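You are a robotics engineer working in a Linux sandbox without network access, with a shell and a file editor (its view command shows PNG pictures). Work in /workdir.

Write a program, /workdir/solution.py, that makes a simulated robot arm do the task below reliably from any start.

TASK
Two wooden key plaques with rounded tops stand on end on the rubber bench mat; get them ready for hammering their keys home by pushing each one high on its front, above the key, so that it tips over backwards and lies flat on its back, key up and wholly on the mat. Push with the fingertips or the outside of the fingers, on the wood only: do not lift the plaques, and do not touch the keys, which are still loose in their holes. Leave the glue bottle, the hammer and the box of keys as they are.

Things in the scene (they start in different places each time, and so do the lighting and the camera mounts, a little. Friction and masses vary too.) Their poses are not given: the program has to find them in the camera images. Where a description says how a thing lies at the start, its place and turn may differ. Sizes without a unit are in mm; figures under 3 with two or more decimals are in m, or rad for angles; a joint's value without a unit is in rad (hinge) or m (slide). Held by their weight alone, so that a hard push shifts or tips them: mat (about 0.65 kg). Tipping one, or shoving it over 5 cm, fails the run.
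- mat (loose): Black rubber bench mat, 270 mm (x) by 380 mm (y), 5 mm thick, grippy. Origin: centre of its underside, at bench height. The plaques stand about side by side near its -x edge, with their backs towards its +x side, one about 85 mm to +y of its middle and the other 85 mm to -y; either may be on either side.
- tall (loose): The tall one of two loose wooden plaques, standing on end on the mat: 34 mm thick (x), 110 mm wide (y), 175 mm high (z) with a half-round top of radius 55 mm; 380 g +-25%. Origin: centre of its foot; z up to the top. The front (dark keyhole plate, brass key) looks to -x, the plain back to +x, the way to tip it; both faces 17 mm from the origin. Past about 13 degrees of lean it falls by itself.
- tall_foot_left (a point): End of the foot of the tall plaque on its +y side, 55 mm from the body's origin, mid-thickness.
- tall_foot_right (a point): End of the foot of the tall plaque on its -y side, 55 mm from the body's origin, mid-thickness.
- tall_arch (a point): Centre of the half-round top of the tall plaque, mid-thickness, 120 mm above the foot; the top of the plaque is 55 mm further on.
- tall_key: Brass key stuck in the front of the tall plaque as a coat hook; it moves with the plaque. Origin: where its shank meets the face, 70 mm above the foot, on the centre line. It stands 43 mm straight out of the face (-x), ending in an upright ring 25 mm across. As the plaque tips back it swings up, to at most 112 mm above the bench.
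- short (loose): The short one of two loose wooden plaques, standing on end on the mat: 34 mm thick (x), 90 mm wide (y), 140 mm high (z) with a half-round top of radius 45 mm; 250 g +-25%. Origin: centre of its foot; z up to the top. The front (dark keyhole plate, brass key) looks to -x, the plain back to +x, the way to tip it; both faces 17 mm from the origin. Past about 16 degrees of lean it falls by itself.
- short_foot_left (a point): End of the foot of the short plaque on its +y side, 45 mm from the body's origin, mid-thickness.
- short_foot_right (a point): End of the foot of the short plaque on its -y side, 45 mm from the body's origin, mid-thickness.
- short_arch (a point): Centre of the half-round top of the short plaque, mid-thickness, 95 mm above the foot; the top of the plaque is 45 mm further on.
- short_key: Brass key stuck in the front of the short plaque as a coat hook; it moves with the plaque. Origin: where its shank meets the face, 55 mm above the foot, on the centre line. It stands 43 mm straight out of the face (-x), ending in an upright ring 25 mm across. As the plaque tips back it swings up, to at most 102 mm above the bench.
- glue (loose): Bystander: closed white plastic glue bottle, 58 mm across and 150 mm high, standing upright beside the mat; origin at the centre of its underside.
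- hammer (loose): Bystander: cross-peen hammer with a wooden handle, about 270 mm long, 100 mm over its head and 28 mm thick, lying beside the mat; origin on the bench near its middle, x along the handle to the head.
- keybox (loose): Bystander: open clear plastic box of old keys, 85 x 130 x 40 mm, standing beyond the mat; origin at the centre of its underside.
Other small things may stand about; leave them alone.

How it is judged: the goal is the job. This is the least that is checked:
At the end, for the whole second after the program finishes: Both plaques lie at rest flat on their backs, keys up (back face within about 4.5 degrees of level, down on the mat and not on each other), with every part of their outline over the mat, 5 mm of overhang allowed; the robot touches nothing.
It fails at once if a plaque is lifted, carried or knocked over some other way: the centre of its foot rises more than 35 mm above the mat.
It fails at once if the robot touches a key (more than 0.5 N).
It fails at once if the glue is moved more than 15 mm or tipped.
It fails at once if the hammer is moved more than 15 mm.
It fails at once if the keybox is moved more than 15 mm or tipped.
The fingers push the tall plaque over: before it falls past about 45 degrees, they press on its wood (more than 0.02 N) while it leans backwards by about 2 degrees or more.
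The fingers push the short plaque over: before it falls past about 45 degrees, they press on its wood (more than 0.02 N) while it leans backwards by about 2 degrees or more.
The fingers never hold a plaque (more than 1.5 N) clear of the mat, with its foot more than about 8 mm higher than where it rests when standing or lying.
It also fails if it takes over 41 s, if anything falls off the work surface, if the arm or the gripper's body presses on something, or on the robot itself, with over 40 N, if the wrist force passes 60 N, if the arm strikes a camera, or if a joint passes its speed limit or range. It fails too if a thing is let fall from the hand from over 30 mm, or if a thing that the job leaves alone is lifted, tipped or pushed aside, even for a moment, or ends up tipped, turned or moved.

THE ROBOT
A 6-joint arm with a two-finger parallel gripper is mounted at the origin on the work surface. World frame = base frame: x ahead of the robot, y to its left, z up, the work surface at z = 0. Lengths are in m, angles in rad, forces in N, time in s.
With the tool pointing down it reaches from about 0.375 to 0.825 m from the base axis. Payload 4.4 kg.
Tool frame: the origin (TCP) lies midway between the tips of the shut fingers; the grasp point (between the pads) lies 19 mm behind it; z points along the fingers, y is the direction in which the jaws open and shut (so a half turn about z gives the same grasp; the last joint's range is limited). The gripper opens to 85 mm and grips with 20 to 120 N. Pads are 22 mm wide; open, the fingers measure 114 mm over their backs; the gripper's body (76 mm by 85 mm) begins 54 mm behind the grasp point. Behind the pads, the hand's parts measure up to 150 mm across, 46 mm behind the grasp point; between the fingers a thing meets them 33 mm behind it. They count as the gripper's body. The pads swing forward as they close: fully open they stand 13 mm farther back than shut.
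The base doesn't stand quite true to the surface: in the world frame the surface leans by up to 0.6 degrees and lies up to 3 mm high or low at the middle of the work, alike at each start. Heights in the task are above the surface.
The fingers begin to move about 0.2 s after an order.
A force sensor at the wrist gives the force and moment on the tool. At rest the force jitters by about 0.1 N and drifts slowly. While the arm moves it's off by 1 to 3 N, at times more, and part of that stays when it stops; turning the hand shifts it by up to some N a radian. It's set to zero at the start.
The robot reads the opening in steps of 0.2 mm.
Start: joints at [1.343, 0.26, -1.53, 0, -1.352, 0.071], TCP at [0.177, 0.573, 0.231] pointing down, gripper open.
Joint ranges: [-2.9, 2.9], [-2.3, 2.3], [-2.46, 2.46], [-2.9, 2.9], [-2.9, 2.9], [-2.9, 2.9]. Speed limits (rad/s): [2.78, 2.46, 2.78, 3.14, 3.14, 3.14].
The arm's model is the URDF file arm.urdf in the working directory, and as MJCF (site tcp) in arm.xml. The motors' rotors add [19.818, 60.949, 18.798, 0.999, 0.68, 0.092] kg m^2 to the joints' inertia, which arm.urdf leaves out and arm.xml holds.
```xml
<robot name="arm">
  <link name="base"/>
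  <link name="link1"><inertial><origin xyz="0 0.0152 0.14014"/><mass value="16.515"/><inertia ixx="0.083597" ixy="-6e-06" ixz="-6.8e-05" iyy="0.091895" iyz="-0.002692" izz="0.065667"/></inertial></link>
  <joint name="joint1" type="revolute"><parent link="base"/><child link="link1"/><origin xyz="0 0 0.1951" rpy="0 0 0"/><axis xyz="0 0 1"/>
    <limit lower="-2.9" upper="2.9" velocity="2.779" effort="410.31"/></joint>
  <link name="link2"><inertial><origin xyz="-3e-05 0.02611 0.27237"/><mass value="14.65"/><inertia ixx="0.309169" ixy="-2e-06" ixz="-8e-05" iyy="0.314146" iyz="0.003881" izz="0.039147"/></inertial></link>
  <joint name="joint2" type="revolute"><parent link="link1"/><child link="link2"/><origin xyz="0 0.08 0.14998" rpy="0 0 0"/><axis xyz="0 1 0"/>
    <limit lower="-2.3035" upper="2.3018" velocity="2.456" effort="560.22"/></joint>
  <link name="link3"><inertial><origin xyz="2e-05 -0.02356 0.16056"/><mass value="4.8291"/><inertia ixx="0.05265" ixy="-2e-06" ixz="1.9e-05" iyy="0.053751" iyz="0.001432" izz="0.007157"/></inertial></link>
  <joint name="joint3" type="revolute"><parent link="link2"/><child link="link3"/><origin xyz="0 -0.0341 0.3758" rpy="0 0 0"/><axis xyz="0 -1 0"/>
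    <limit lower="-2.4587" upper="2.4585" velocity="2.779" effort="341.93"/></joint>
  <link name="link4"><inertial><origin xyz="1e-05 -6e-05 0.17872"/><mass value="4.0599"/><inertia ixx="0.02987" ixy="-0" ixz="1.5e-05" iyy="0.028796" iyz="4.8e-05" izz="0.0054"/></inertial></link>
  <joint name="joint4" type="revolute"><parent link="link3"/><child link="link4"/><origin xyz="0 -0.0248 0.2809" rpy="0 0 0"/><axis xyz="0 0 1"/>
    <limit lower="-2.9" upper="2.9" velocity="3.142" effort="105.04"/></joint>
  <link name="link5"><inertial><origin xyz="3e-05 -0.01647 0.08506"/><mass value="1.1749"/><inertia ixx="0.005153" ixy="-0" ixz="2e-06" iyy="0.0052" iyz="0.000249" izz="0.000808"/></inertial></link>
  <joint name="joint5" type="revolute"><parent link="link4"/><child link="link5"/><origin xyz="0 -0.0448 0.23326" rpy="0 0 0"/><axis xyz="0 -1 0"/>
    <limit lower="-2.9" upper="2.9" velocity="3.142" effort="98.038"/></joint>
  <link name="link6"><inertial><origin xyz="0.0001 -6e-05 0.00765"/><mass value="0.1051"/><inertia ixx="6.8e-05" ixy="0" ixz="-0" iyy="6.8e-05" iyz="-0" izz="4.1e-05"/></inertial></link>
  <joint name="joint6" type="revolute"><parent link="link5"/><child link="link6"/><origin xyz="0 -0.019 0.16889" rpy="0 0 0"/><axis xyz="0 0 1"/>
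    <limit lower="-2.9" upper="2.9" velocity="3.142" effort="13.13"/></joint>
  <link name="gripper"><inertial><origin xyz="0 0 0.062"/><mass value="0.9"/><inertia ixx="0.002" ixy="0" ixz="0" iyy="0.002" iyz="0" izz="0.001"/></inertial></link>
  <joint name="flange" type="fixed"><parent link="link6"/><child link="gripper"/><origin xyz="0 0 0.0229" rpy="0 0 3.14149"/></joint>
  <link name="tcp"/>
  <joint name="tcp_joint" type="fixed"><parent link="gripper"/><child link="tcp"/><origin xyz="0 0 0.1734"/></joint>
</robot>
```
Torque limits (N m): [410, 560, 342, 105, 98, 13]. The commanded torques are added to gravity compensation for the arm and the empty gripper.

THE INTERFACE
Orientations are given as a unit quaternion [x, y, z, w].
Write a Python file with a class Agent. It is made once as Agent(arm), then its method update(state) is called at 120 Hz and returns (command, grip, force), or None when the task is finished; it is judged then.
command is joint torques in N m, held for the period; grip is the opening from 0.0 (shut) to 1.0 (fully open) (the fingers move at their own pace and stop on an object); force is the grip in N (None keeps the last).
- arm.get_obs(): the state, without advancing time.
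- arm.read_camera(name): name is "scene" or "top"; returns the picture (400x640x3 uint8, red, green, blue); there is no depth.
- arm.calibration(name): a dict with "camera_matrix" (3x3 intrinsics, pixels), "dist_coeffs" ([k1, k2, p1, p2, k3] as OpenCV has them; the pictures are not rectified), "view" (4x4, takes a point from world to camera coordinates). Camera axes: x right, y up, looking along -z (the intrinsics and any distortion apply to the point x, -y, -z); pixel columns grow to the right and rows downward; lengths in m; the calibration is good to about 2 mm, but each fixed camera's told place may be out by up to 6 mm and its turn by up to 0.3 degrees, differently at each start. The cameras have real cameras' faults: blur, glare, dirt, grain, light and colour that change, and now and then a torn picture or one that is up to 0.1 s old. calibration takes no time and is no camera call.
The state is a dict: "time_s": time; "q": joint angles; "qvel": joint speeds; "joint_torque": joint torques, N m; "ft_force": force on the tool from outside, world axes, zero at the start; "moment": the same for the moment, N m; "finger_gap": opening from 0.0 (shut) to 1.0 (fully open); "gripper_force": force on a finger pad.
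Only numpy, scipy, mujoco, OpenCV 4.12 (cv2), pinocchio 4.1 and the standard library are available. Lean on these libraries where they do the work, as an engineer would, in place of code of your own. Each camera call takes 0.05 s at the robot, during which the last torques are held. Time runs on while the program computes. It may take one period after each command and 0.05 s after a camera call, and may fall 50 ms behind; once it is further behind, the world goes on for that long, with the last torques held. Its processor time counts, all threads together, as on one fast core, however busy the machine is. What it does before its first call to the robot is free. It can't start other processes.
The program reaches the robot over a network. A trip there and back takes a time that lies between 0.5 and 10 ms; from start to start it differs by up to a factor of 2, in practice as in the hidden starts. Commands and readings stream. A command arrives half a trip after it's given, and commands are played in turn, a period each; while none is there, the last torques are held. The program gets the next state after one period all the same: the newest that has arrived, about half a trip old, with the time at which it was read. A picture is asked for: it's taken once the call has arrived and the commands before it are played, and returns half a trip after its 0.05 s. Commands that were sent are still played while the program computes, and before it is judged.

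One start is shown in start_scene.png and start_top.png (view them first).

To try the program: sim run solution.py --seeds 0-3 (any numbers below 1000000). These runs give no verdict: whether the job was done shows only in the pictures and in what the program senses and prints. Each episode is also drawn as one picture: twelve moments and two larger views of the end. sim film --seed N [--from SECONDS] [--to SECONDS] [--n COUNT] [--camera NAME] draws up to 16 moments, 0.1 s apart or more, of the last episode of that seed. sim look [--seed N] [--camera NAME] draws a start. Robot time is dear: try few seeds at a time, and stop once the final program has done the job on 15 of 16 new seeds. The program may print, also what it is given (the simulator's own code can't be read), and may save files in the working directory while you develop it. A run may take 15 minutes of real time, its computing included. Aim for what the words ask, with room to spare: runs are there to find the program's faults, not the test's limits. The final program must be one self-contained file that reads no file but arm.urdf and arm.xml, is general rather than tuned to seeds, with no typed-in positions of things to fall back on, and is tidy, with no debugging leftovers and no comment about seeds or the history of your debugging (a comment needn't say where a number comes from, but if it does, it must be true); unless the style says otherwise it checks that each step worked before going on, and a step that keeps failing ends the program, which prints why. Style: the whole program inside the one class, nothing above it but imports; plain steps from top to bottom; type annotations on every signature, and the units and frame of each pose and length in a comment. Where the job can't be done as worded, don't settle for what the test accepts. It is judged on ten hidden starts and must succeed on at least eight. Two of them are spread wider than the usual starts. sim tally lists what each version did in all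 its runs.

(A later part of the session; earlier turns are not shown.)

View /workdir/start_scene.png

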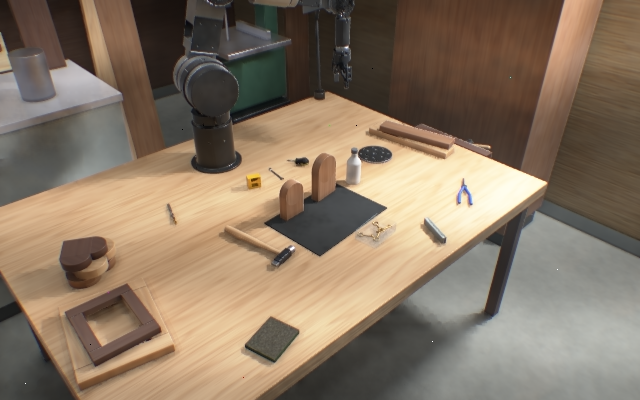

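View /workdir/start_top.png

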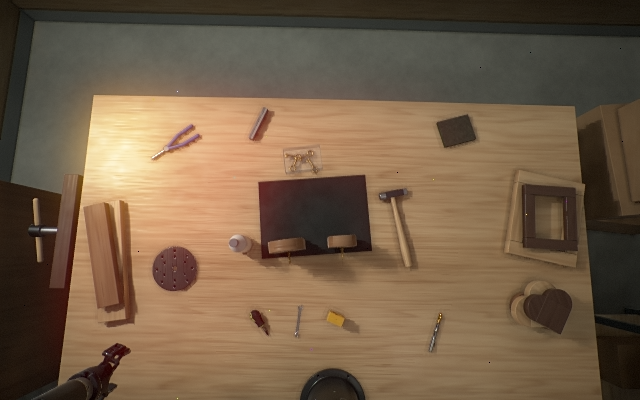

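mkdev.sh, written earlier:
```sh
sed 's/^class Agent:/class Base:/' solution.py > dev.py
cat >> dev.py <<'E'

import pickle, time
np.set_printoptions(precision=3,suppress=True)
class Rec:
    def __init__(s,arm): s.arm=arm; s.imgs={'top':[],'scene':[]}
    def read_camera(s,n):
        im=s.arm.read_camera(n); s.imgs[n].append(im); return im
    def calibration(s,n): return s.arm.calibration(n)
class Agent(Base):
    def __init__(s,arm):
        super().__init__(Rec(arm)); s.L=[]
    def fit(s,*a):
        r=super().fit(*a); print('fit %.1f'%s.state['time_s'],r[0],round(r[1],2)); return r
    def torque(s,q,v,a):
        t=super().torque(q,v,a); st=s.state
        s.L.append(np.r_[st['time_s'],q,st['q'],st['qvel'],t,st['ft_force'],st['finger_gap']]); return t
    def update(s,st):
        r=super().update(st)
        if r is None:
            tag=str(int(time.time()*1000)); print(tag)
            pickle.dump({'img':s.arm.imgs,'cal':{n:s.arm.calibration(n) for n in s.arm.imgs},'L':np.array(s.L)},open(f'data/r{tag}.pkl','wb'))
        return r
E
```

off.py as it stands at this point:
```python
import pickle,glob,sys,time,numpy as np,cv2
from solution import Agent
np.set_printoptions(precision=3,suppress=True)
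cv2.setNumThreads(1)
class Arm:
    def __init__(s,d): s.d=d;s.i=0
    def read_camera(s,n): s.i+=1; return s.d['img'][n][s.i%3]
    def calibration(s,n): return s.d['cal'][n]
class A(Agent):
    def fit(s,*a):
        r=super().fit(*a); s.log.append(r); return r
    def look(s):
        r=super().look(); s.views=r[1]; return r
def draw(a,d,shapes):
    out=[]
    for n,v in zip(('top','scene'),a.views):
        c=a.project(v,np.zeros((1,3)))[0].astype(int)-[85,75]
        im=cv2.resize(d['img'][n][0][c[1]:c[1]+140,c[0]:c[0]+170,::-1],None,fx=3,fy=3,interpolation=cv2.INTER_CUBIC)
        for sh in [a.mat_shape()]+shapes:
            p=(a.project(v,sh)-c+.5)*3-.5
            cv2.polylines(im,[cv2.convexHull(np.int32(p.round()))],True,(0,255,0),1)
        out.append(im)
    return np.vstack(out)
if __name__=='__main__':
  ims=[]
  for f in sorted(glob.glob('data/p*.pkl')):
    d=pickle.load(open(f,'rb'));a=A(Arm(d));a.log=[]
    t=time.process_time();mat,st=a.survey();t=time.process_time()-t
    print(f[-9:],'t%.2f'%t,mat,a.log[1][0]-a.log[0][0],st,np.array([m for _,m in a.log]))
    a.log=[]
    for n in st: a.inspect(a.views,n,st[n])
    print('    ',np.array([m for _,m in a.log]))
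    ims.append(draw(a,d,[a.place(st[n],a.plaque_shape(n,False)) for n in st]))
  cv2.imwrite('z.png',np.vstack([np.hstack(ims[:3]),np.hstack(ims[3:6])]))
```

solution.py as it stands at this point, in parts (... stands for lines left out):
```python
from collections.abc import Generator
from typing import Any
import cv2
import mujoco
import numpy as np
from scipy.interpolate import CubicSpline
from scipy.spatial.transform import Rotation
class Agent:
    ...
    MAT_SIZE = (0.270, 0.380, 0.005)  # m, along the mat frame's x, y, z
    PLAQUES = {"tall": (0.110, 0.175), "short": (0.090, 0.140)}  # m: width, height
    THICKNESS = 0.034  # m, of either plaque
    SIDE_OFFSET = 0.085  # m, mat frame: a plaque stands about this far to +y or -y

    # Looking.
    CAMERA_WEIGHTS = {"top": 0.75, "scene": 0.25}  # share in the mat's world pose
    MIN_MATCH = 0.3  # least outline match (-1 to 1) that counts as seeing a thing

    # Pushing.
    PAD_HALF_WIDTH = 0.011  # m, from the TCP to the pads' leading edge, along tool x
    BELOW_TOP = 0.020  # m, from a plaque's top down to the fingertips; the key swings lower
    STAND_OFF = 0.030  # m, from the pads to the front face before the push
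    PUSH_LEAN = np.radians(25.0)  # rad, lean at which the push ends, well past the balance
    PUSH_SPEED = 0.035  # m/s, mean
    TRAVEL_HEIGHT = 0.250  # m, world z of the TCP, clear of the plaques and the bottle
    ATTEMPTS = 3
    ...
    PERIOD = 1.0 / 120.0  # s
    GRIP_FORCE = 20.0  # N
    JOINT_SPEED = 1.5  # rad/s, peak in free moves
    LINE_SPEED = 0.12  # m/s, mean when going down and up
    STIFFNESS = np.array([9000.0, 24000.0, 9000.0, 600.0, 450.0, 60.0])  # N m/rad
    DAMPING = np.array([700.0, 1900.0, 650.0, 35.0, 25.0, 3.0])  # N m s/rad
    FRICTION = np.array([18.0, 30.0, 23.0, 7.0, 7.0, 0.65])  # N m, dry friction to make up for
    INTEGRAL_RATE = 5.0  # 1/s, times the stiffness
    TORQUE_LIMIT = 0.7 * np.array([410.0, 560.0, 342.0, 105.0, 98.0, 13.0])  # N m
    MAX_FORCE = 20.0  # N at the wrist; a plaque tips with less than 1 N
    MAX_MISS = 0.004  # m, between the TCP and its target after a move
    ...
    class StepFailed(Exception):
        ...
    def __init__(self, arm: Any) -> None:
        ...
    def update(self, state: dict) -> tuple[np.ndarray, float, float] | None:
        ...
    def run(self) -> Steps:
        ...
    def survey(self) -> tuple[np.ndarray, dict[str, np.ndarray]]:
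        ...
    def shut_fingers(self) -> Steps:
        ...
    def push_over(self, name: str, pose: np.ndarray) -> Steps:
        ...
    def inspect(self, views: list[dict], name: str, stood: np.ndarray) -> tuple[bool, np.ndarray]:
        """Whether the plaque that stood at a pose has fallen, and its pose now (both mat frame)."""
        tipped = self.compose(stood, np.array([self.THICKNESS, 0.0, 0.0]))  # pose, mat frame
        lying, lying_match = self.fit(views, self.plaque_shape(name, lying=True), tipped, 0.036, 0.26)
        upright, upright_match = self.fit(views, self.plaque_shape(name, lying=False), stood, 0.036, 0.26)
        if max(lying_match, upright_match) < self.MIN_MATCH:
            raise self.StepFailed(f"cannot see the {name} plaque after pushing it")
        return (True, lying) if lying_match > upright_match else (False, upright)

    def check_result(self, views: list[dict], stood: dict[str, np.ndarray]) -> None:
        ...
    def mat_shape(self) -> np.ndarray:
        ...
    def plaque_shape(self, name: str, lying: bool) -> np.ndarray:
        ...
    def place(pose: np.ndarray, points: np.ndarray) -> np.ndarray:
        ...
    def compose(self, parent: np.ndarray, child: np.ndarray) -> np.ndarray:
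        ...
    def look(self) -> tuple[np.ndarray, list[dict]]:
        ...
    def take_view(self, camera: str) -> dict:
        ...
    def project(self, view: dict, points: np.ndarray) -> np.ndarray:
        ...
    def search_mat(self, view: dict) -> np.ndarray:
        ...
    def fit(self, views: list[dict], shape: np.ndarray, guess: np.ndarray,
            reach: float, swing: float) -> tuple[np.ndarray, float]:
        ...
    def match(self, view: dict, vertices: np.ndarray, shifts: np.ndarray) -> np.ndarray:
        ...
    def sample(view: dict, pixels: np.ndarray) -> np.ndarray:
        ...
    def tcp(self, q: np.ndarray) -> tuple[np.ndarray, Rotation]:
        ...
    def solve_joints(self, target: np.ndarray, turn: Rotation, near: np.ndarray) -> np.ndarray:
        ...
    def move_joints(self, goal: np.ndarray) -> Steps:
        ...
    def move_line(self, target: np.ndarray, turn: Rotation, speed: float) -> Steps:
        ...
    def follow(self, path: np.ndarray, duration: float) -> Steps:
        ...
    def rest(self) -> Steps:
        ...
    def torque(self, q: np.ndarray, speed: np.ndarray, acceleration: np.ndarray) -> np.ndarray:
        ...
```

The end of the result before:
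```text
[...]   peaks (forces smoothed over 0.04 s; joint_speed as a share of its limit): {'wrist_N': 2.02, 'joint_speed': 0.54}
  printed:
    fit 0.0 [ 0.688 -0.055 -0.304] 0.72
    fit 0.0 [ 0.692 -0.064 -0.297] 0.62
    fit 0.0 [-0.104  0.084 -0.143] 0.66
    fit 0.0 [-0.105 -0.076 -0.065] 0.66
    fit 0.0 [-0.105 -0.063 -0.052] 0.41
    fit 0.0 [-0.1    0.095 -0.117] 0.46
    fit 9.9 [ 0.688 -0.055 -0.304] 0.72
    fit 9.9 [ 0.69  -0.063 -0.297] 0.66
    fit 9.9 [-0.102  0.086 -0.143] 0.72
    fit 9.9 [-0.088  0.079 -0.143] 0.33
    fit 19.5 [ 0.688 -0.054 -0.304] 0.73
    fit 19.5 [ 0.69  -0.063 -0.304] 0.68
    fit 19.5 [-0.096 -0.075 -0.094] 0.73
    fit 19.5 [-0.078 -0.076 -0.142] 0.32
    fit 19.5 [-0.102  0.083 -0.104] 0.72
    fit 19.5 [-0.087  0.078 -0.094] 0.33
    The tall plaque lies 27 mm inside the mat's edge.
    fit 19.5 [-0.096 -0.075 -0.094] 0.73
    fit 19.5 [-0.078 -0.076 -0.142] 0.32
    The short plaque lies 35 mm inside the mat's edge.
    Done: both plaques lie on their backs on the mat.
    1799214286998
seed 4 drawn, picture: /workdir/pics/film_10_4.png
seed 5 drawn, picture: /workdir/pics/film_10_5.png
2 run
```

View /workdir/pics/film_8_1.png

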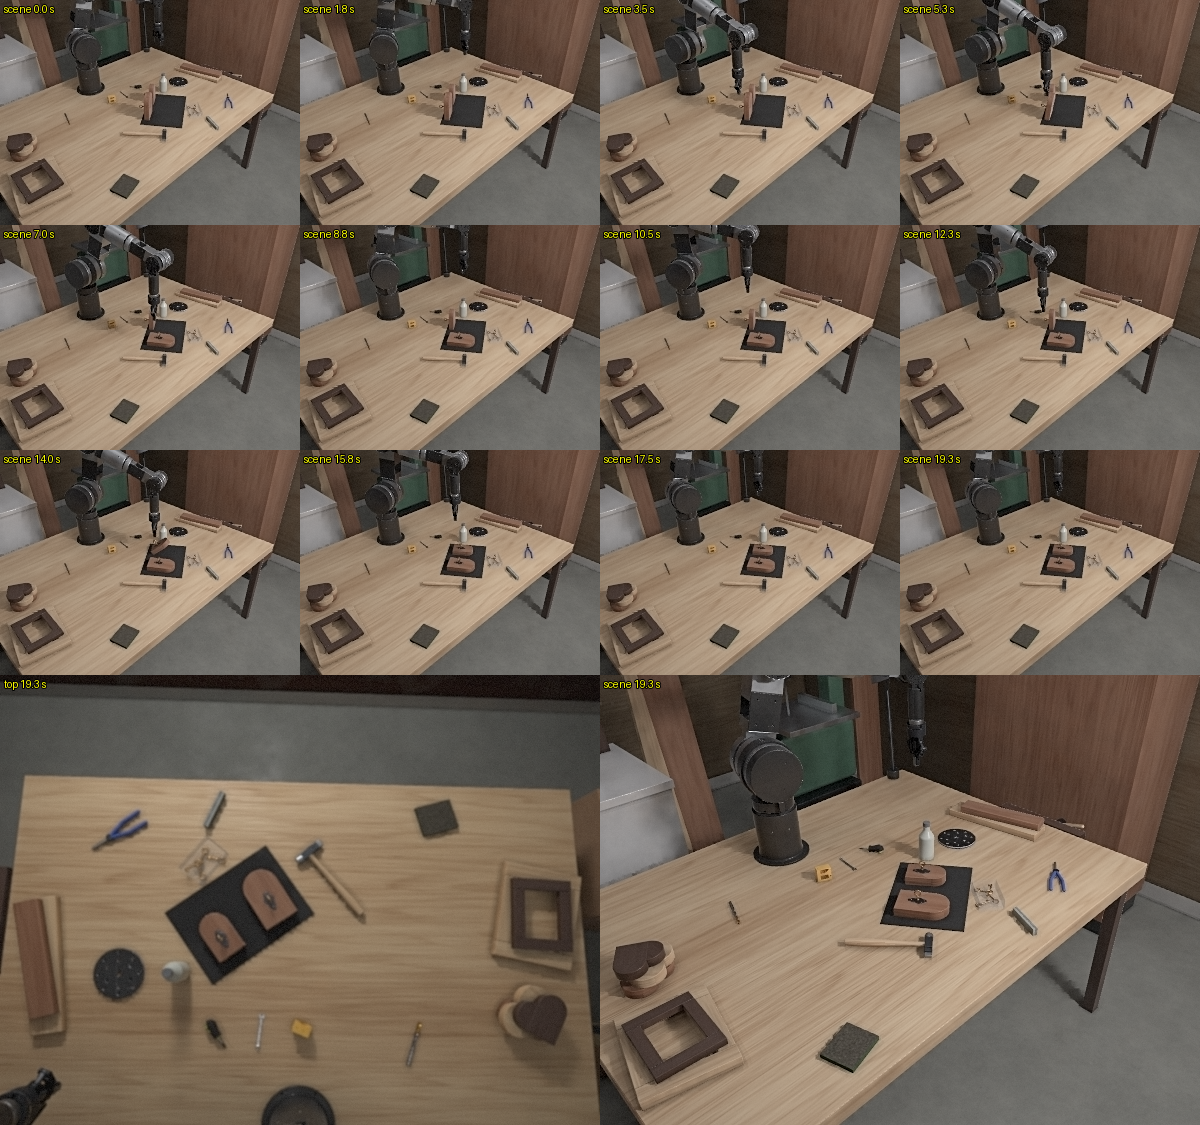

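```bash
cd /workdir; sim film --seed 1 --from 12.9 --to 14.4 --n 4 --camera scene; sim film --seed 1 --from 4.6 --to 6.1 --n 4 --camera scene; python -c "
import cv2,glob
for f in glob.glob('pics/*'): print(f,cv2.imread(f).shape)"
```

```text
picture: /workdir/pics/part_0_1.png
picture: /workdir/pics/part_1_1.png
pics/part_0_1.png (900, 1200, 3)
pics/film_8_1.png (1125, 1200, 3)
pics/film_10_4.png (1125, 1200, 3)
pics/film_10_5.png (1125, 1200, 3)
pics/part_1_1.png (900, 1200, 3)
pics/film_7_1.png (1125, 1200, 3)
pics/look_1.png (400, 640, 3)
```

```bash
cd /workdir; python -c "
import cv2,numpy as np
R=[]
for f in ('part_1_1','part_0_1'):
    a=cv2.imread(f'pics/{f}.png')
    R.append(np.hstack([a[y+130:y+270,x+250:x+380] for y in(0,450) for x in (0,600)]))
cv2.imwrite('z.png',cv2.resize(np.vstack(R),None,fx=3.4,fy=3.4,interpolation=cv2.INTER_CUBIC))"
```

View /workdir/z.png

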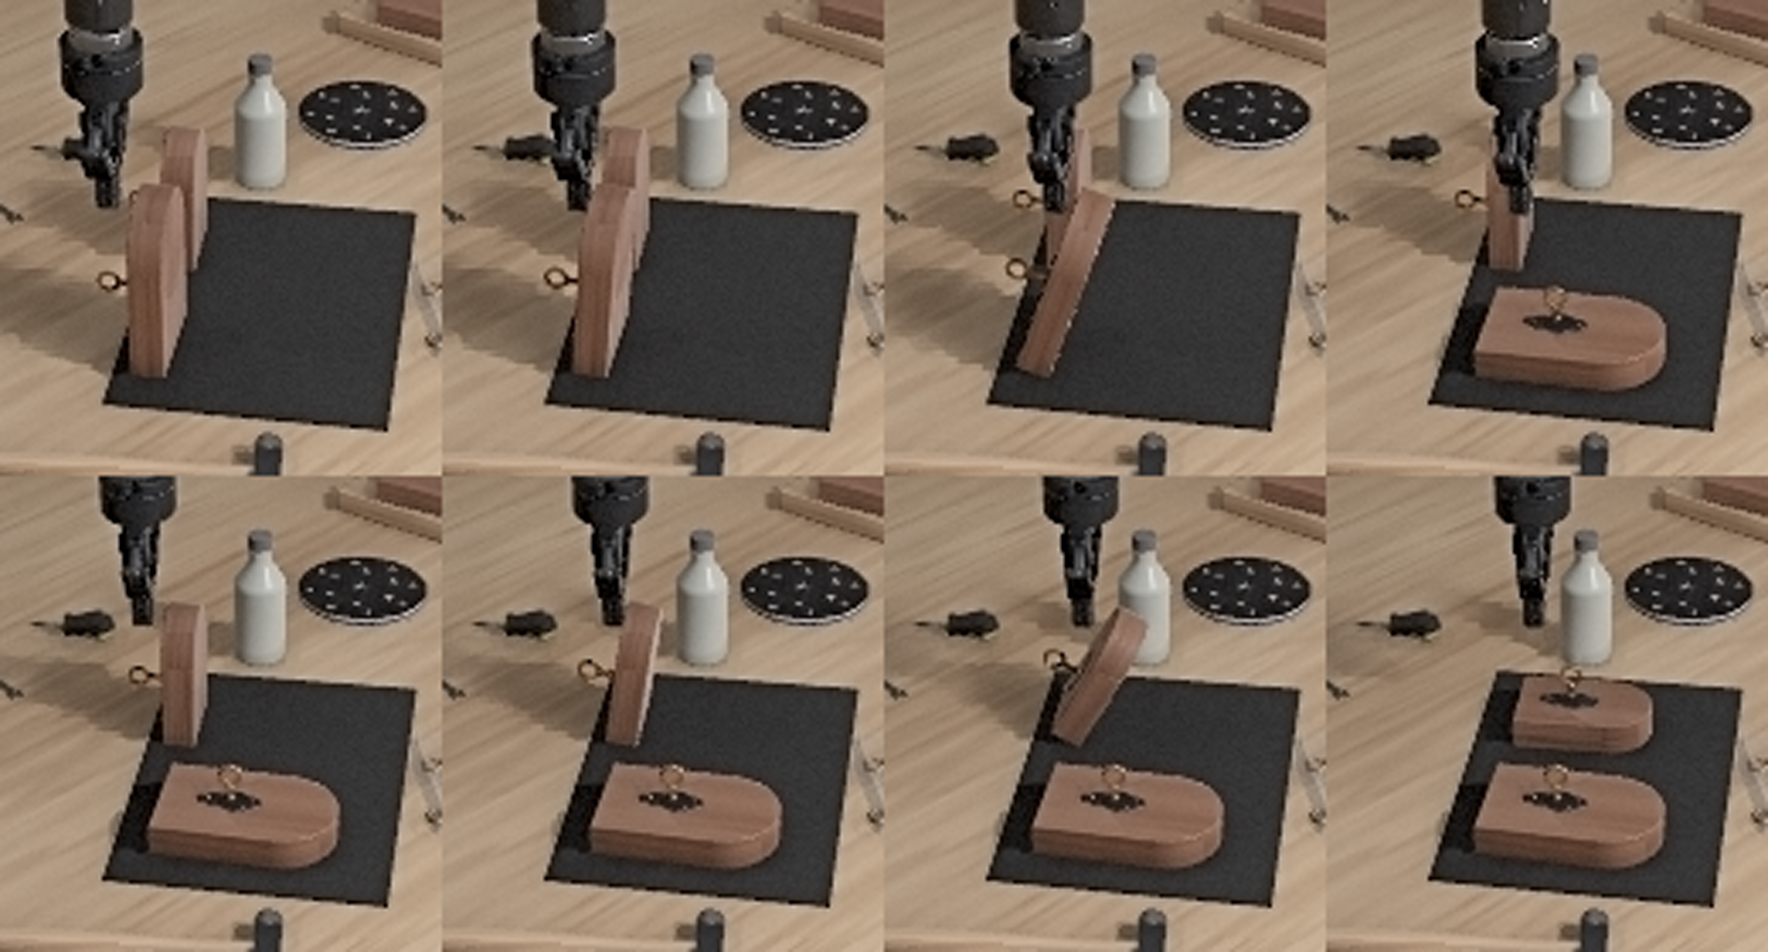

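```bash
cd /workdir; python - <<'E'
s=open('solution.py').read()
s=s.replace('''        tipped = self.compose(stood, np.array([self.THICKNESS, 0.0, 0.0]))  # pose, mat frame
''','').replace("lying=True), tipped,","lying=True), stood,")
open('solution.py','w').write(s)
E
cat > stress.py <<'E'
from off import *
rng=np.random.default_rng(0)
bad=0;N=0;gaps=[];errs=[];mins=[]
for f in sorted(glob.glob('data/p*.pkl')):
    d=pickle.load(open(f,'rb'));a=A(Arm(d));a.log=[];m0,s0=a.survey();V=a.views
    for k in range(25):
        e={'cal':d['cal'],'img':{}}
        for n,v in zip(('top','scene'),V):
            c=a.project(v,np.array([[-.1,0,.05]]))[0]+rng.normal(0,22,2)
            y,x=np.mgrid[:400,:640];al=(rng.uniform(.4,.85)*np.exp(-((x-c[0])**2+(y-c[1])**2)/2/rng.uniform(15,50)**2))[...,None]
            col=np.array([150,130,115])*rng.uniform(.5,1.5);g=rng.uniform(.6,1.25)*rng.uniform(.88,1.12,3);b=rng.uniform(.3,1.4);no=rng.uniform(0,10)
            e['img'][n]=[np.uint8(np.clip((cv2.GaussianBlur(i,(0,0),b)*(1-al)+al*col)*g+rng.normal(0,no,i.shape),0,255)) for i in d['img'][n]]
        b=A(Arm(e));b.log=[];N+=1
        try:
            m,s=b.survey(); er=max(np.linalg.norm((b.compose(m,s[n])-a.compose(m0,s0[n]))[:2]) for n in s)
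            sc=[x for _,x in b.log[-4:]];gaps.append(abs(sc[0]+sc[1]-sc[2]-sc[3]));errs.append(er)
            if er>.01: bad+=1;print(f,k,'err',er,np.array([x for _,x in b.log]))
        except b.StepFailed as x: bad+=1;print(f,k,x,np.array([x for _,x in b.log[:6]]))
print(bad,N,np.sort(gaps)[:8],np.sort(errs)[-8:])
# reach
from scipy.spatial.transform import Rotation
q0=np.array([1.343,.26,-1.53,0,-1.352,.071]);fails=0;Q=[];zmin=1
class K(Agent):
    def rest(s): yield 0
    def follow(s,p,T):
        global zmin
        Q.extend(p)
        if len(p)==2: zmin=min(zmin,*[s.tcp(q)[0][2] for q in np.linspace(*p,12)])
        s.state['q']=p[-1]; yield 0
k=K(None)
for i in range(400):
    r,t,yaw=rng.uniform(.39,.75),rng.uniform(-.7,.7),rng.uniform(-1.3,1.3);k.state={'q':q0.copy()}
    try: list(k.push_over(['tall','short'][i%2],np.array([r*np.cos(t),r*np.sin(t),yaw])))
    except k.StepFailed as x: print(r,t,yaw,x)
print(np.min(Q,0),np.max(Q,0),zmin)
E
python stress.py
```

```text
data/p1799213912305.pkl 0 cannot see two plaques standing on the mat [0.578 0.52  0.221 0.454 0.452 0.278]
data/p1799213912305.pkl 4 cannot see two plaques standing on the mat [0.553 0.455 0.265 0.274 0.282 0.354]
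data/p1799213912305.pkl 12 cannot see two plaques standing on the mat [0.563 0.311 0.192 0.321 0.327 0.268]
3 150 [0.052 0.07  0.072 0.082 0.085 0.086 0.092 0.097] [0.003 0.003 0.003 0.003 0.003 0.004 0.004 0.004]
[-0.716 -0.493 -2.35  -0.    -1.585 -1.63 ] [ 1.343  0.819 -0.759  0.    -1.106  1.88 ] 0.23125404746360811
```

```bash
cd /workdir; sed -i 's/MIN_MATCH = 0.3 /MIN_MATCH = 0.25 /' solution.py; sim run solution.py --seeds 100-107
```

```text
seed 100: ran (21.27 s, 0.38 s of it while the program computed)
  peaks (forces smoothed over 0.04 s; joint_speed as a share of its limit): {'wrist_N': 2.04, 'joint_speed': 0.54}
  printed:
    The tall plaque lies 31 mm inside the mat's edge.
    The short plaque lies 43 mm inside the mat's edge.
    Done: both plaques lie on their backs on the mat.
seed 101: ran (20.52 s, 0.42 s of it while the program computed)
  peaks (forces smoothed over 0.04 s; joint_speed as a share of its limit): {'wrist_N': 2.33, 'joint_speed': 0.54}
  printed:
    The tall plaque lies 40 mm inside the mat's edge.
    The short plaque lies 41 mm inside the mat's edge.
    Done: both plaques lie on their backs on the mat.
seed 102: ran (20.66 s, 0.42 s of it while the program computed)
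  peaks (forces smoothed over 0.04 s; joint_speed as a share of its limit): {'wrist_N': 2.32, 'joint_speed': 0.54}
  printed:
    The tall plaque lies 44 mm inside the mat's edge.
    The short plaque lies 44 mm inside the mat's edge.
    Done: both plaques lie on their backs on the mat.
seed 103: ran (22.77 s, 0.45 s of it while the program computed)
  peaks (forces smoothed over 0.04 s; joint_speed as a share of its limit): {'wrist_N': 1.62, 'joint_speed': 0.54}
  printed:
    The tall plaque lies 45 mm inside the mat's edge.
    The short plaque lies 46 mm inside the mat's edge.
    Done: both plaques lie on their backs on the mat.
seed 104: ran (19.89 s, 0.43 s of it while the program computed)
  peaks (forces smoothed over 0.04 s; joint_speed as a share of its limit): {'wrist_N': 2.55, 'joint_speed': 0.54}
  printed:
    The tall plaque lies 35 mm inside the mat's edge.
    The short plaque lies 46 mm inside the mat's edge.
    Done: both plaques lie on their backs on the mat.
seed 105: ran (20.1 s, 0.43 s of it while the program computed)
  peaks (forces smoothed over 0.04 s; joint_speed as a share of its limit): {'wrist_N': 2.04, 'joint_speed': 0.54}
  printed:
    The tall plaque lies 38 mm inside the mat's edge.
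    The short plaque lies 37 mm inside the mat's edge.
    Done: both plaques lie on their backs on the mat.
seed 106: ran (21.66 s, 0.45 s of it while the program computed)
  peaks (forces smoothed over 0.04 s; joint_speed as a share of its limit): {'wrist_N': 1.99, 'joint_speed': 0.54}
  printed:
    The tall plaque lies 42 mm inside the mat's edge.
    The short plaque lies 35 mm inside the mat's edge.
    Done: both plaques lie on their backs on the mat.
seed 107: ran (22.46 s, 0.41 s of it while the program computed)
  peaks (forces smoothed over 0.04 s; joint_speed as a share of its limit): {'wrist_N': 1.65, 'joint_speed': 0.54}
  printed:
    The tall plaque lies 25 mm inside the mat's edge.
    The short plaque lies 39 mm inside the mat's edge.
    Done: both plaques lie on their backs on the mat.
seed 100 drawn, picture: /workdir/pics/film_18_100.png
seed 101 drawn, picture: /workdir/pics/film_18_101.png
seed 102 drawn, picture: /workdir/pics/film_18_102.png
seed 103 drawn, picture: /workdir/pics/film_18_103.png
seed 104 drawn, picture: /workdir/pics/film_18_104.png
seed 105 drawn, picture: /workdir/pics/film_18_105.png
seed 106 drawn, picture: /workdir/pics/film_18_106.png
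seed 107 drawn, picture: /workdir/pics/film_18_107.png
8 run
```

```bash
cd /workdir; cat > sheet.py <<'E'
import cv2,glob,sys,numpy as np
R=[]
for s in range(int(sys.argv[1]),int(sys.argv[1])+8):
    a=cv2.imread(glob.glob(f'pics/film_*_{s}.png')[0])
    st=cv2.resize(a[50:175,85:235],(300,250),interpolation=cv2.INTER_CUBIC)
    R.append(np.hstack([st,a[775:1025,770:1070],a[790:1040,150:450]]))
cv2.imwrite('z.png',np.hstack([np.vstack(R[:4]),np.vstack(R[4:])]))
E
python sheet.py 100
```

View /workdir/z.png

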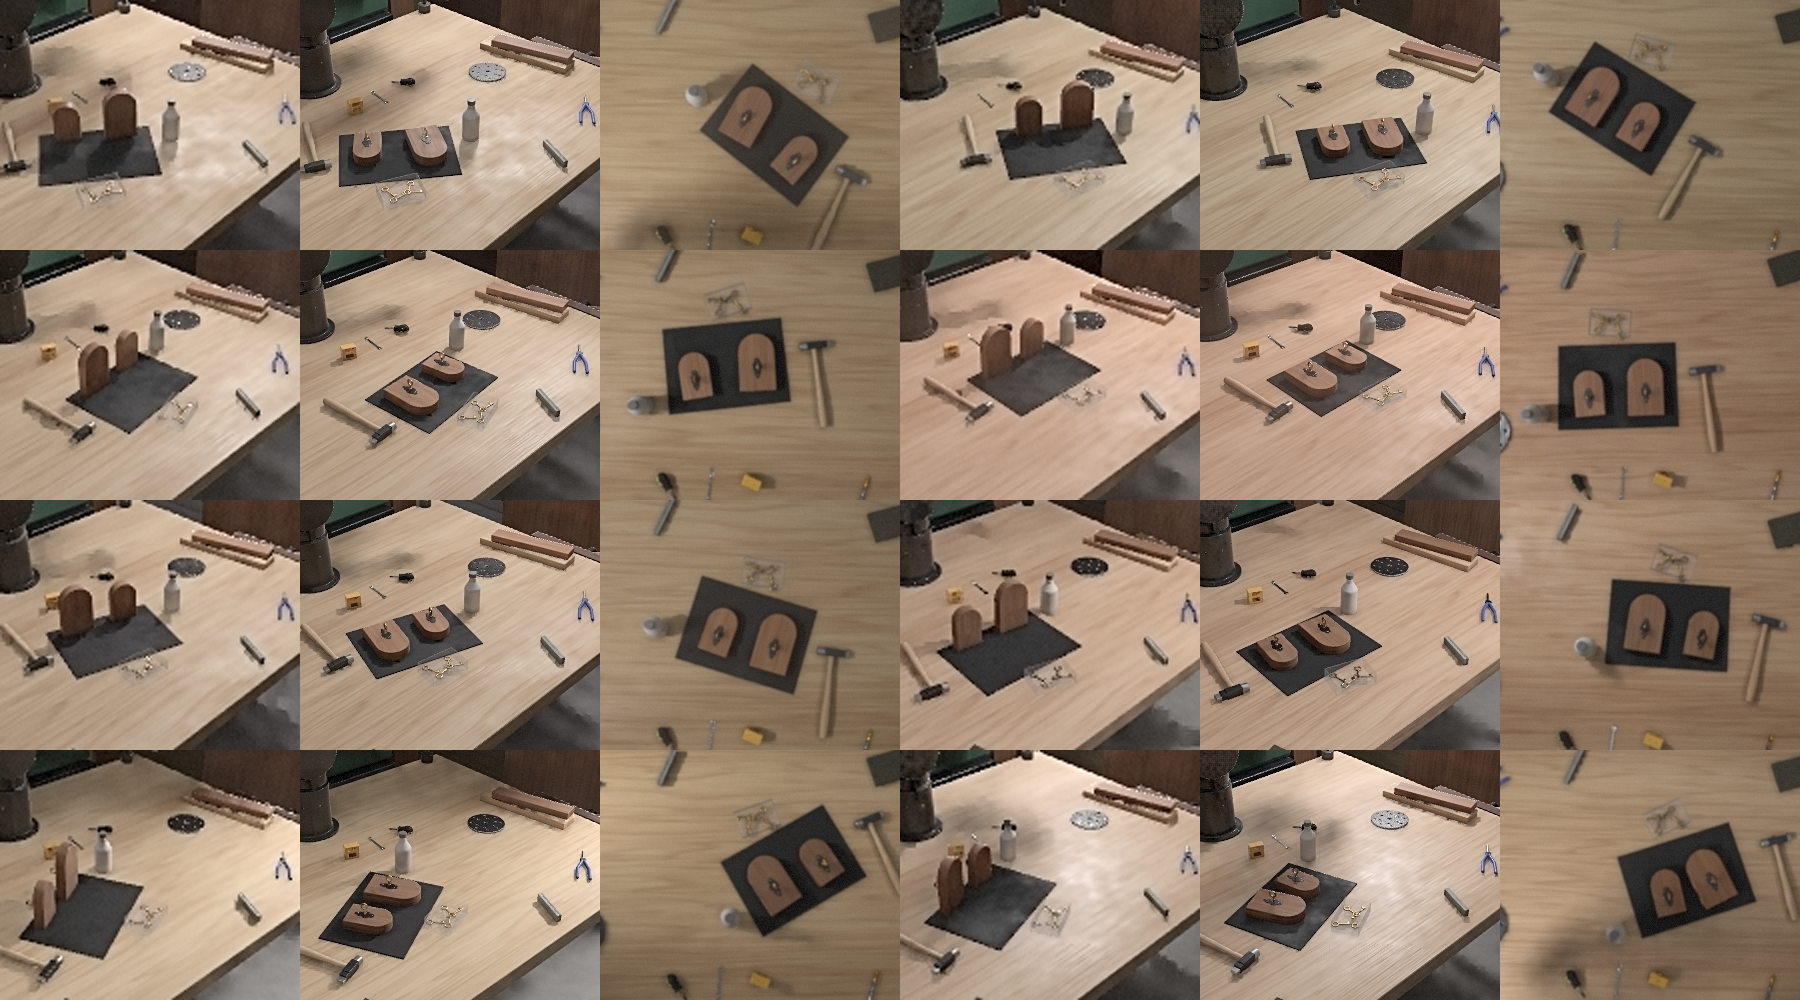

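```bash
cd /workdir; sim run solution.py --seeds 108-115 | grep -v drawn; python sheet.py 108; sim tally
```

View /workdir/z.png

```text
seed 108: ran (21.21 s, 0.42 s of it while the program computed)
  peaks (forces smoothed over 0.04 s; joint_speed as a share of its limit): {'wrist_N': 2.11, 'joint_speed': 0.54}
  printed:
    The tall plaque lies 34 mm inside the mat's edge.
    The short plaque lies 41 mm inside the mat's edge.
    Done: both plaques lie on their backs on the mat.
seed 109: ran (19.92 s, 0.41 s of it while the program computed)
  peaks (forces smoothed over 0.04 s; joint_speed as a share of its limit): {'wrist_N': 2.33, 'joint_speed': 0.54}
  printed:
    The tall plaque lies 43 mm inside the mat's edge.
    The short plaque lies 44 mm inside the mat's edge.
    Done: both plaques lie on their backs on the mat.
seed 110: ran (20.26 s, 0.41 s of it while the program computed)
  peaks (forces smoothed over 0.04 s; joint_speed as a share of its limit): {'wrist_N': 2.38, 'joint_speed': 0.54}
  printed:
    The tall plaque lies 29 mm inside the mat's edge.
    The short plaque lies 35 mm inside the mat's edge.
    Done: both plaques lie on their backs on the mat.
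seed 111: ran (22.92 s, 0.42 s of it while the program computed)
  peaks (forces smoothed over 0.04 s; joint_speed as a share of its limit): {'wrist_N': 1.6, 'joint_speed': 0.54}
  printed:
    The tall plaque lies 32 mm inside the mat's edge.
    The short plaque lies 40 mm inside the mat's edge.
    Done: both plaques lie on their backs on the mat.
seed 112: ran (20.43 s, 0.44 s of it while the program computed)
  peaks (forces smoothed over 0.04 s; joint_speed as a share of its limit): {'wrist_N': 2.19, 'joint_speed': 0.54}
  printed:
    The tall plaque lies 30 mm inside the mat's edge.
    The short plaque lies 37 mm inside the mat's edge.
    Done: both plaques lie on their backs on the mat.
seed 113: ran (20.69 s, 0.41 s of it while the program computed)
  peaks (forces smoothed over 0.04 s; joint_speed as a share of its limit): {'wrist_N': 2.36, 'joint_speed': 0.54}
  printed:
    The tall plaque lies 30 mm inside the mat's edge.
    The short plaque lies 43 mm inside the mat's edge.
    Done: both plaques lie on their backs on the mat.
seed 114: ran (21.07 s, 0.43 s of it while the program computed)
  peaks (forces smoothed over 0.04 s; joint_speed as a share of its limit): {'wrist_N': 2.08, 'joint_speed': 0.54}
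  printed:
    The tall plaque lies 39 mm inside the mat's edge.
    The short plaque lies 40 mm inside the mat's edge.
    Done: both plaques lie on their backs on the mat.
seed 115: ran (22.27 s, 0.41 s of it while the program computed)
  peaks (forces smoothed over 0.04 s; joint_speed as a share of its limit): {'wrist_N': 1.69, 'joint_speed': 0.54}
  printed:
    The tall plaque lies 35 mm inside the mat's edge.
    The short plaque lies 35 mm inside the mat's edge.
    Done: both plaques lie on their backs on the mat.
8 run
version 1, probe.py: 6 runs, on seeds 0-5; peak wrist force 0 N, highest fall 0 mm, largest shift of a thing to be left alone 1 mm
version 2, dev.py: 1 runs, on seeds 1; peak wrist force 2 N, highest fall 0 mm, largest shift of a thing to be left alone 0 mm
version 3, dev.py: 1 runs, on seeds 1; peak wrist force 8 N, highest fall 0 mm, largest shift of a thing to be left alone 0 mm
version 4, dev.py: 2 runs, on seeds 4-5; peak wrist force 2 N, highest fall 0 mm, largest shift of a thing to be left alone 1 mm
version 5, solution.py as it stands: 16 runs, on seeds 100-115; peak wrist force 2 N, highest fall 0 mm, largest shift of a thing to be left alone 1 mm
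```

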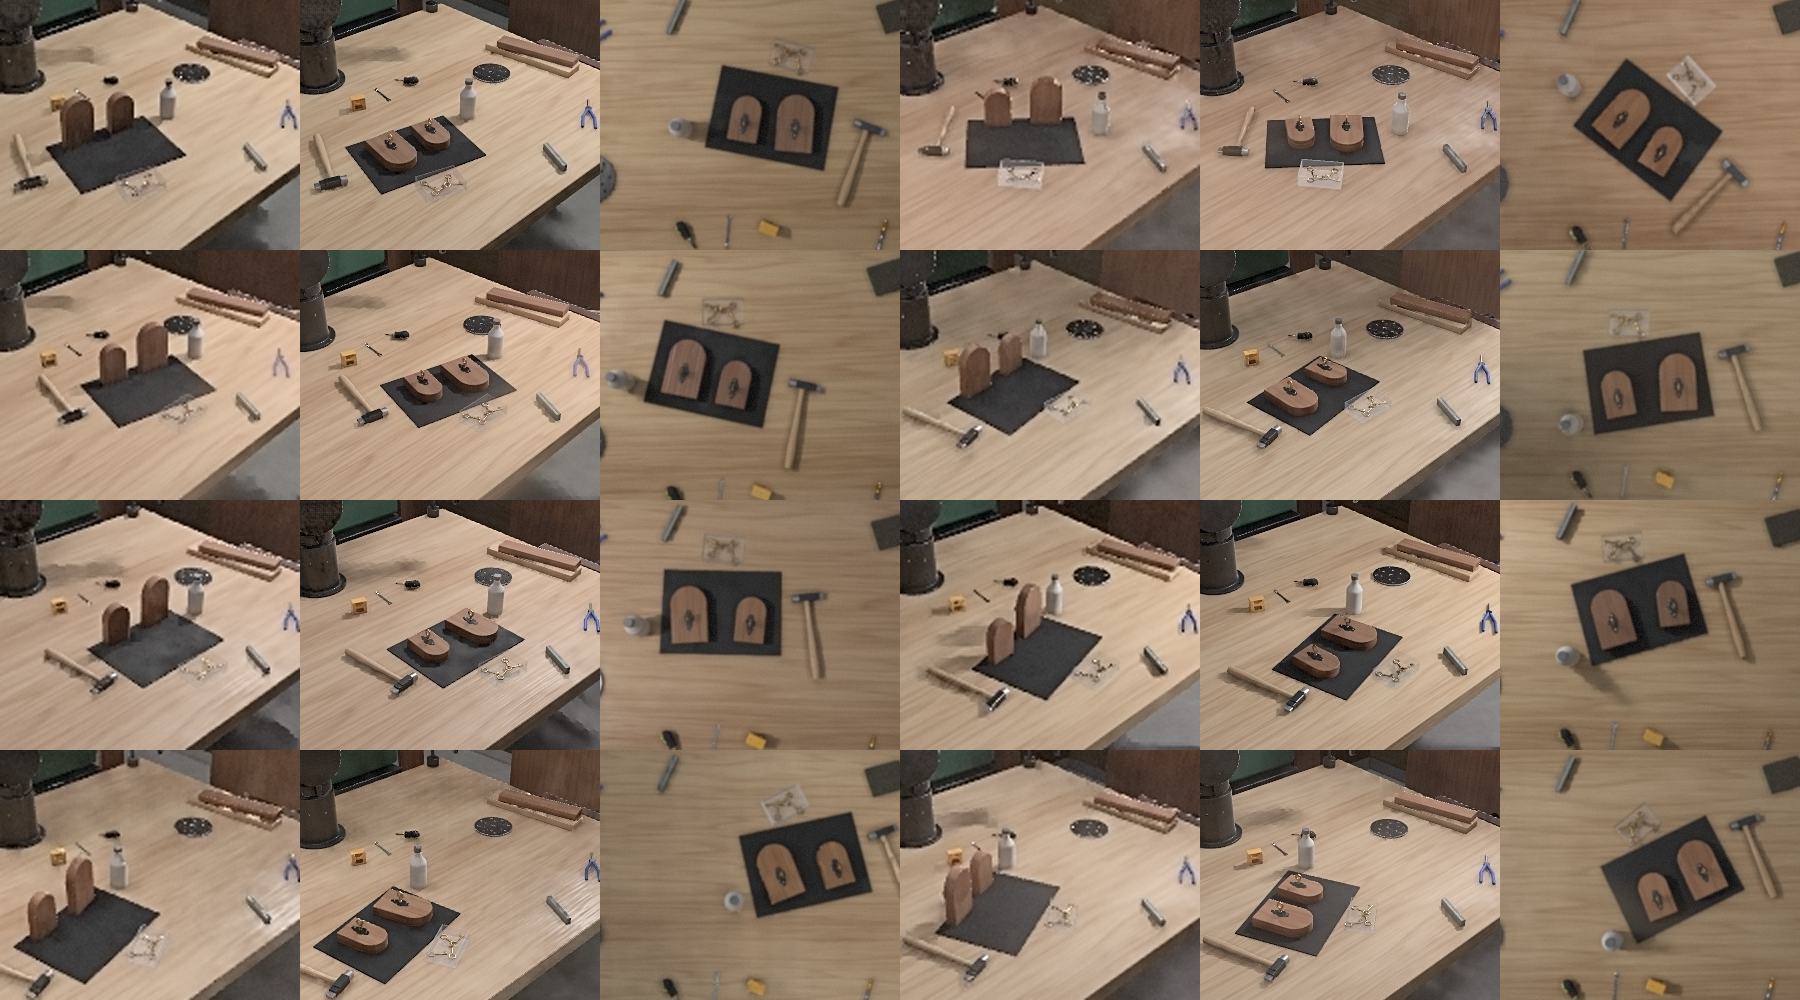

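```bash
cd /workdir; rm -rf probe.py dev.py mkdev.sh off.py stress.py lg.py sheet.py z.png data __pycache__; ls; sed -n 1,160p solution.py
```

```text
arm.urdf
arm.xml
pics
solution.py
start_scene.png
start_top.png
from collections.abc import Generator
from typing import Any

import cv2
import mujoco
import numpy as np
from scipy.interpolate import CubicSpline
from scipy.spatial.transform import Rotation


class Agent:
    """Tips two standing plaques onto their backs with the shut fingertips.

    The mat and the plaques are found by fitting their outlines to edges in both cameras.
    Lengths are in m, angles in rad, times in s. A pose is (x, y, yaw) in a named frame:
      world frame:  the robot's base, z = 0 on the bench;
      mat frame:    centre of the mat's underside, +x the way the plaques fall;
      plaque frame: at bench height under the centre of the foot, +x out of the standing
                    plaque's back, or towards the top of the lying one.
    """

    # The things.
    MAT_SIZE = (0.270, 0.380, 0.005)  # m, along the mat frame's x, y, z
    PLAQUES = {"tall": (0.110, 0.175), "short": (0.090, 0.140)}  # m: width, height
    THICKNESS = 0.034  # m, of either plaque
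    SIDE_OFFSET = 0.085  # m, mat frame: a plaque stands about this far to +y or -y

    # Looking.
    CAMERA_WEIGHTS = {"top": 0.75, "scene": 0.25}  # share in the mat's world pose
    MIN_MATCH = 0.25  # least outline match (-1 to 1) that counts as seeing a thing

    # Pushing.
    PAD_HALF_WIDTH = 0.011  # m, from the TCP to the pads' leading edge, along tool x
    BELOW_TOP = 0.020  # m, from a plaque's top down to the fingertips; the key swings lower
    STAND_OFF = 0.030  # m, from the pads to the front face before the push
    PUSH_LEAN = np.radians(25.0)  # rad, lean at which the push ends, well past the balance
    PUSH_SPEED = 0.035  # m/s, mean
    TRAVEL_HEIGHT = 0.250  # m, world z of the TCP, clear of the plaques and the bottle
    ATTEMPTS = 3

    # The arm.
    PERIOD = 1.0 / 120.0  # s
    GRIP_FORCE = 20.0  # N
    JOINT_SPEED = 1.5  # rad/s, peak in free moves
    LINE_SPEED = 0.12  # m/s, mean when going down and up
    STIFFNESS = np.array([9000.0, 24000.0, 9000.0, 600.0, 450.0, 60.0])  # N m/rad
    DAMPING = np.array([700.0, 1900.0, 650.0, 35.0, 25.0, 3.0])  # N m s/rad
    FRICTION = np.array([18.0, 30.0, 23.0, 7.0, 7.0, 0.65])  # N m, dry friction to make up for
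    INTEGRAL_RATE = 5.0  # 1/s, times the stiffness
    TORQUE_LIMIT = 0.7 * np.array([410.0, 560.0, 342.0, 105.0, 98.0, 13.0])  # N m
    MAX_FORCE = 20.0  # N at the wrist; a plaque tips with less than 1 N
    MAX_MISS = 0.004  # m, between the TCP and its target after a move

    Steps = Generator[np.ndarray, None, Any]  # yields one set of joint torques per period

    class StepFailed(Exception):
        """A step did not work; the message says why."""

    def __init__(self, arm: Any) -> None:
        self.arm = arm
        self.model = mujoco.MjModel.from_xml_path("arm.xml")
        self.model.opt.gravity[:] = 0.0  # the robot compensates gravity itself
        self.data = mujoco.MjData(self.model)
        self.state: dict = {}
        self.integral = np.zeros(6)  # N m
        self.steps = self.run()

    def update(self, state: dict) -> tuple[np.ndarray, float, float] | None:
        self.state = state
        try:
            return next(self.steps), 0.0, self.GRIP_FORCE
        except self.StepFailed as reason:
            print(f"Stopped: {reason}")
        except StopIteration:
            print("Done: both plaques lie on their backs on the mat.")
        return None

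    # ------------------------------------------------------------------ the job

    def run(self) -> Steps:
        # 1. Find the mat and the plaques. The arm starts out of both cameras' way.
        lookout = self.state["q"].copy()  # rad, joint angles
        mat, standing = self.survey()  # poses: mat in the world frame, plaques in the mat frame

        # 2. Shut the fingers.
        yield from self.shut_fingers()

        # 3. Push each plaque over, step aside and look; push again if it still stands.
        for name in self.PLAQUES:
            for _ in range(self.ATTEMPTS):
                yield from self.push_over(name, self.compose(mat, standing[name]))
                yield from self.move_joints(lookout)
                yield from self.rest()
                mat, views = self.look()
                fallen, pose = self.inspect(views, name, standing[name])
                if fallen:
                    break
                standing[name] = pose
            else:
                raise self.StepFailed(f"the {name} plaque still stands after every push")

        # 4. Check in the last pictures that both lie on the mat, clear of each other.
        self.check_result(views, standing)

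    def survey(self) -> tuple[np.ndarray, dict[str, np.ndarray]]:
        """The mat's pose (world frame) and each standing plaque's pose (mat frame)."""
        edge = -self.MAT_SIZE[0] / 2  # m, mat frame x of the edge they stand near
        for _ in range(self.ATTEMPTS):
            mat, views = self.look()
            layouts = []
            for sides in ((1, -1), (-1, 1)):
                layouts.append({
                    name: self.fit(views, self.plaque_shape(name, lying=False),
                                   np.array([edge + 0.05, side * self.SIDE_OFFSET, 0.0]), 0.044, 0.35)
                    for name, side in zip(self.PLAQUES, sides)})
            best = max(layouts, key=lambda fits: sum(match for _, match in fits.values()))
            if all(match > self.MIN_MATCH for _, match in best.values()):
                return mat, {name: pose for name, (pose, _) in best.items()}
        raise self.StepFailed("cannot see two plaques standing on the mat")

    def shut_fingers(self) -> Steps:
        q = self.state["q"].copy()  # rad
        for _ in range(round(3.0 / self.PERIOD)):
            if self.state["finger_gap"] < 0.03:
                return
            yield self.torque(q, np.zeros(6), np.zeros(6))
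        raise self.StepFailed("the fingers do not shut")

    def push_over(self, name: str, pose: np.ndarray) -> Steps:
        """Push the plaque standing at pose (world frame) high on its centre line."""
        yield from self.rest()  # the state is stale after looking

        # Fingertip height above the foot, and TCP x before and after the push (m, plaque frame).
        height = self.PLAQUES[name][1] - self.BELOW_TOP
        before = -self.THICKNESS / 2 - self.STAND_OFF - self.PAD_HALF_WIDTH
        after = (self.THICKNESS / 2 - self.THICKNESS / np.cos(self.PUSH_LEAN)
                 + height * np.tan(self.PUSH_LEAN) - self.PAD_HALF_WIDTH)
        z = self.MAT_SIZE[2] + height  # m, world frame
        above, start, end, clear = self.place(pose, np.array([  # m, TCP in the world frame
            [before, 0.0, self.TRAVEL_HEIGHT], [before, 0.0, z],
            [after, 0.0, z], [after, 0.0, self.TRAVEL_HEIGHT]]))

        # Fingers down, jaws parallel to the face; of two such turns, the one with more wrist range.
        turns = [Rotation.from_euler("xz", [np.pi, pose[2] + half]) for half in (0.0, np.pi)]
        facing = self.state["q"].copy()  # rad, the arm swung towards the plaque
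        facing[0] = np.arctan2(above[1], above[0])
        turn = min(turns, key=lambda option: (option * self.tcp(facing)[1].inv()).magnitude())

        yield from self.move_joints(self.solve_joints(above, turn, facing))
        yield from self.move_line(start, turn, self.LINE_SPEED)
        yield from self.move_line(end, turn, self.PUSH_SPEED)
        yield from self.move_line(clear, turn, self.LINE_SPEED)

    def inspect(self, views: list[dict], name: str, stood: np.ndarray) -> tuple[bool, np.ndarray]:
        """Whether the plaque that stood at a pose has fallen, and its pose now (both mat frame)."""
        lying, lying_match = self.fit(views, self.plaque_shape(name, lying=True), stood, 0.036, 0.26)
        upright, upright_match = self.fit(views, self.plaque_shape(name, lying=False), stood, 0.036, 0.26)
        if max(lying_match, upright_match) < self.MIN_MATCH:
            raise self.StepFailed(f"cannot see the {name} plaque after pushing it")
        return (True, lying) if lying_match > upright_match else (False, upright)
```

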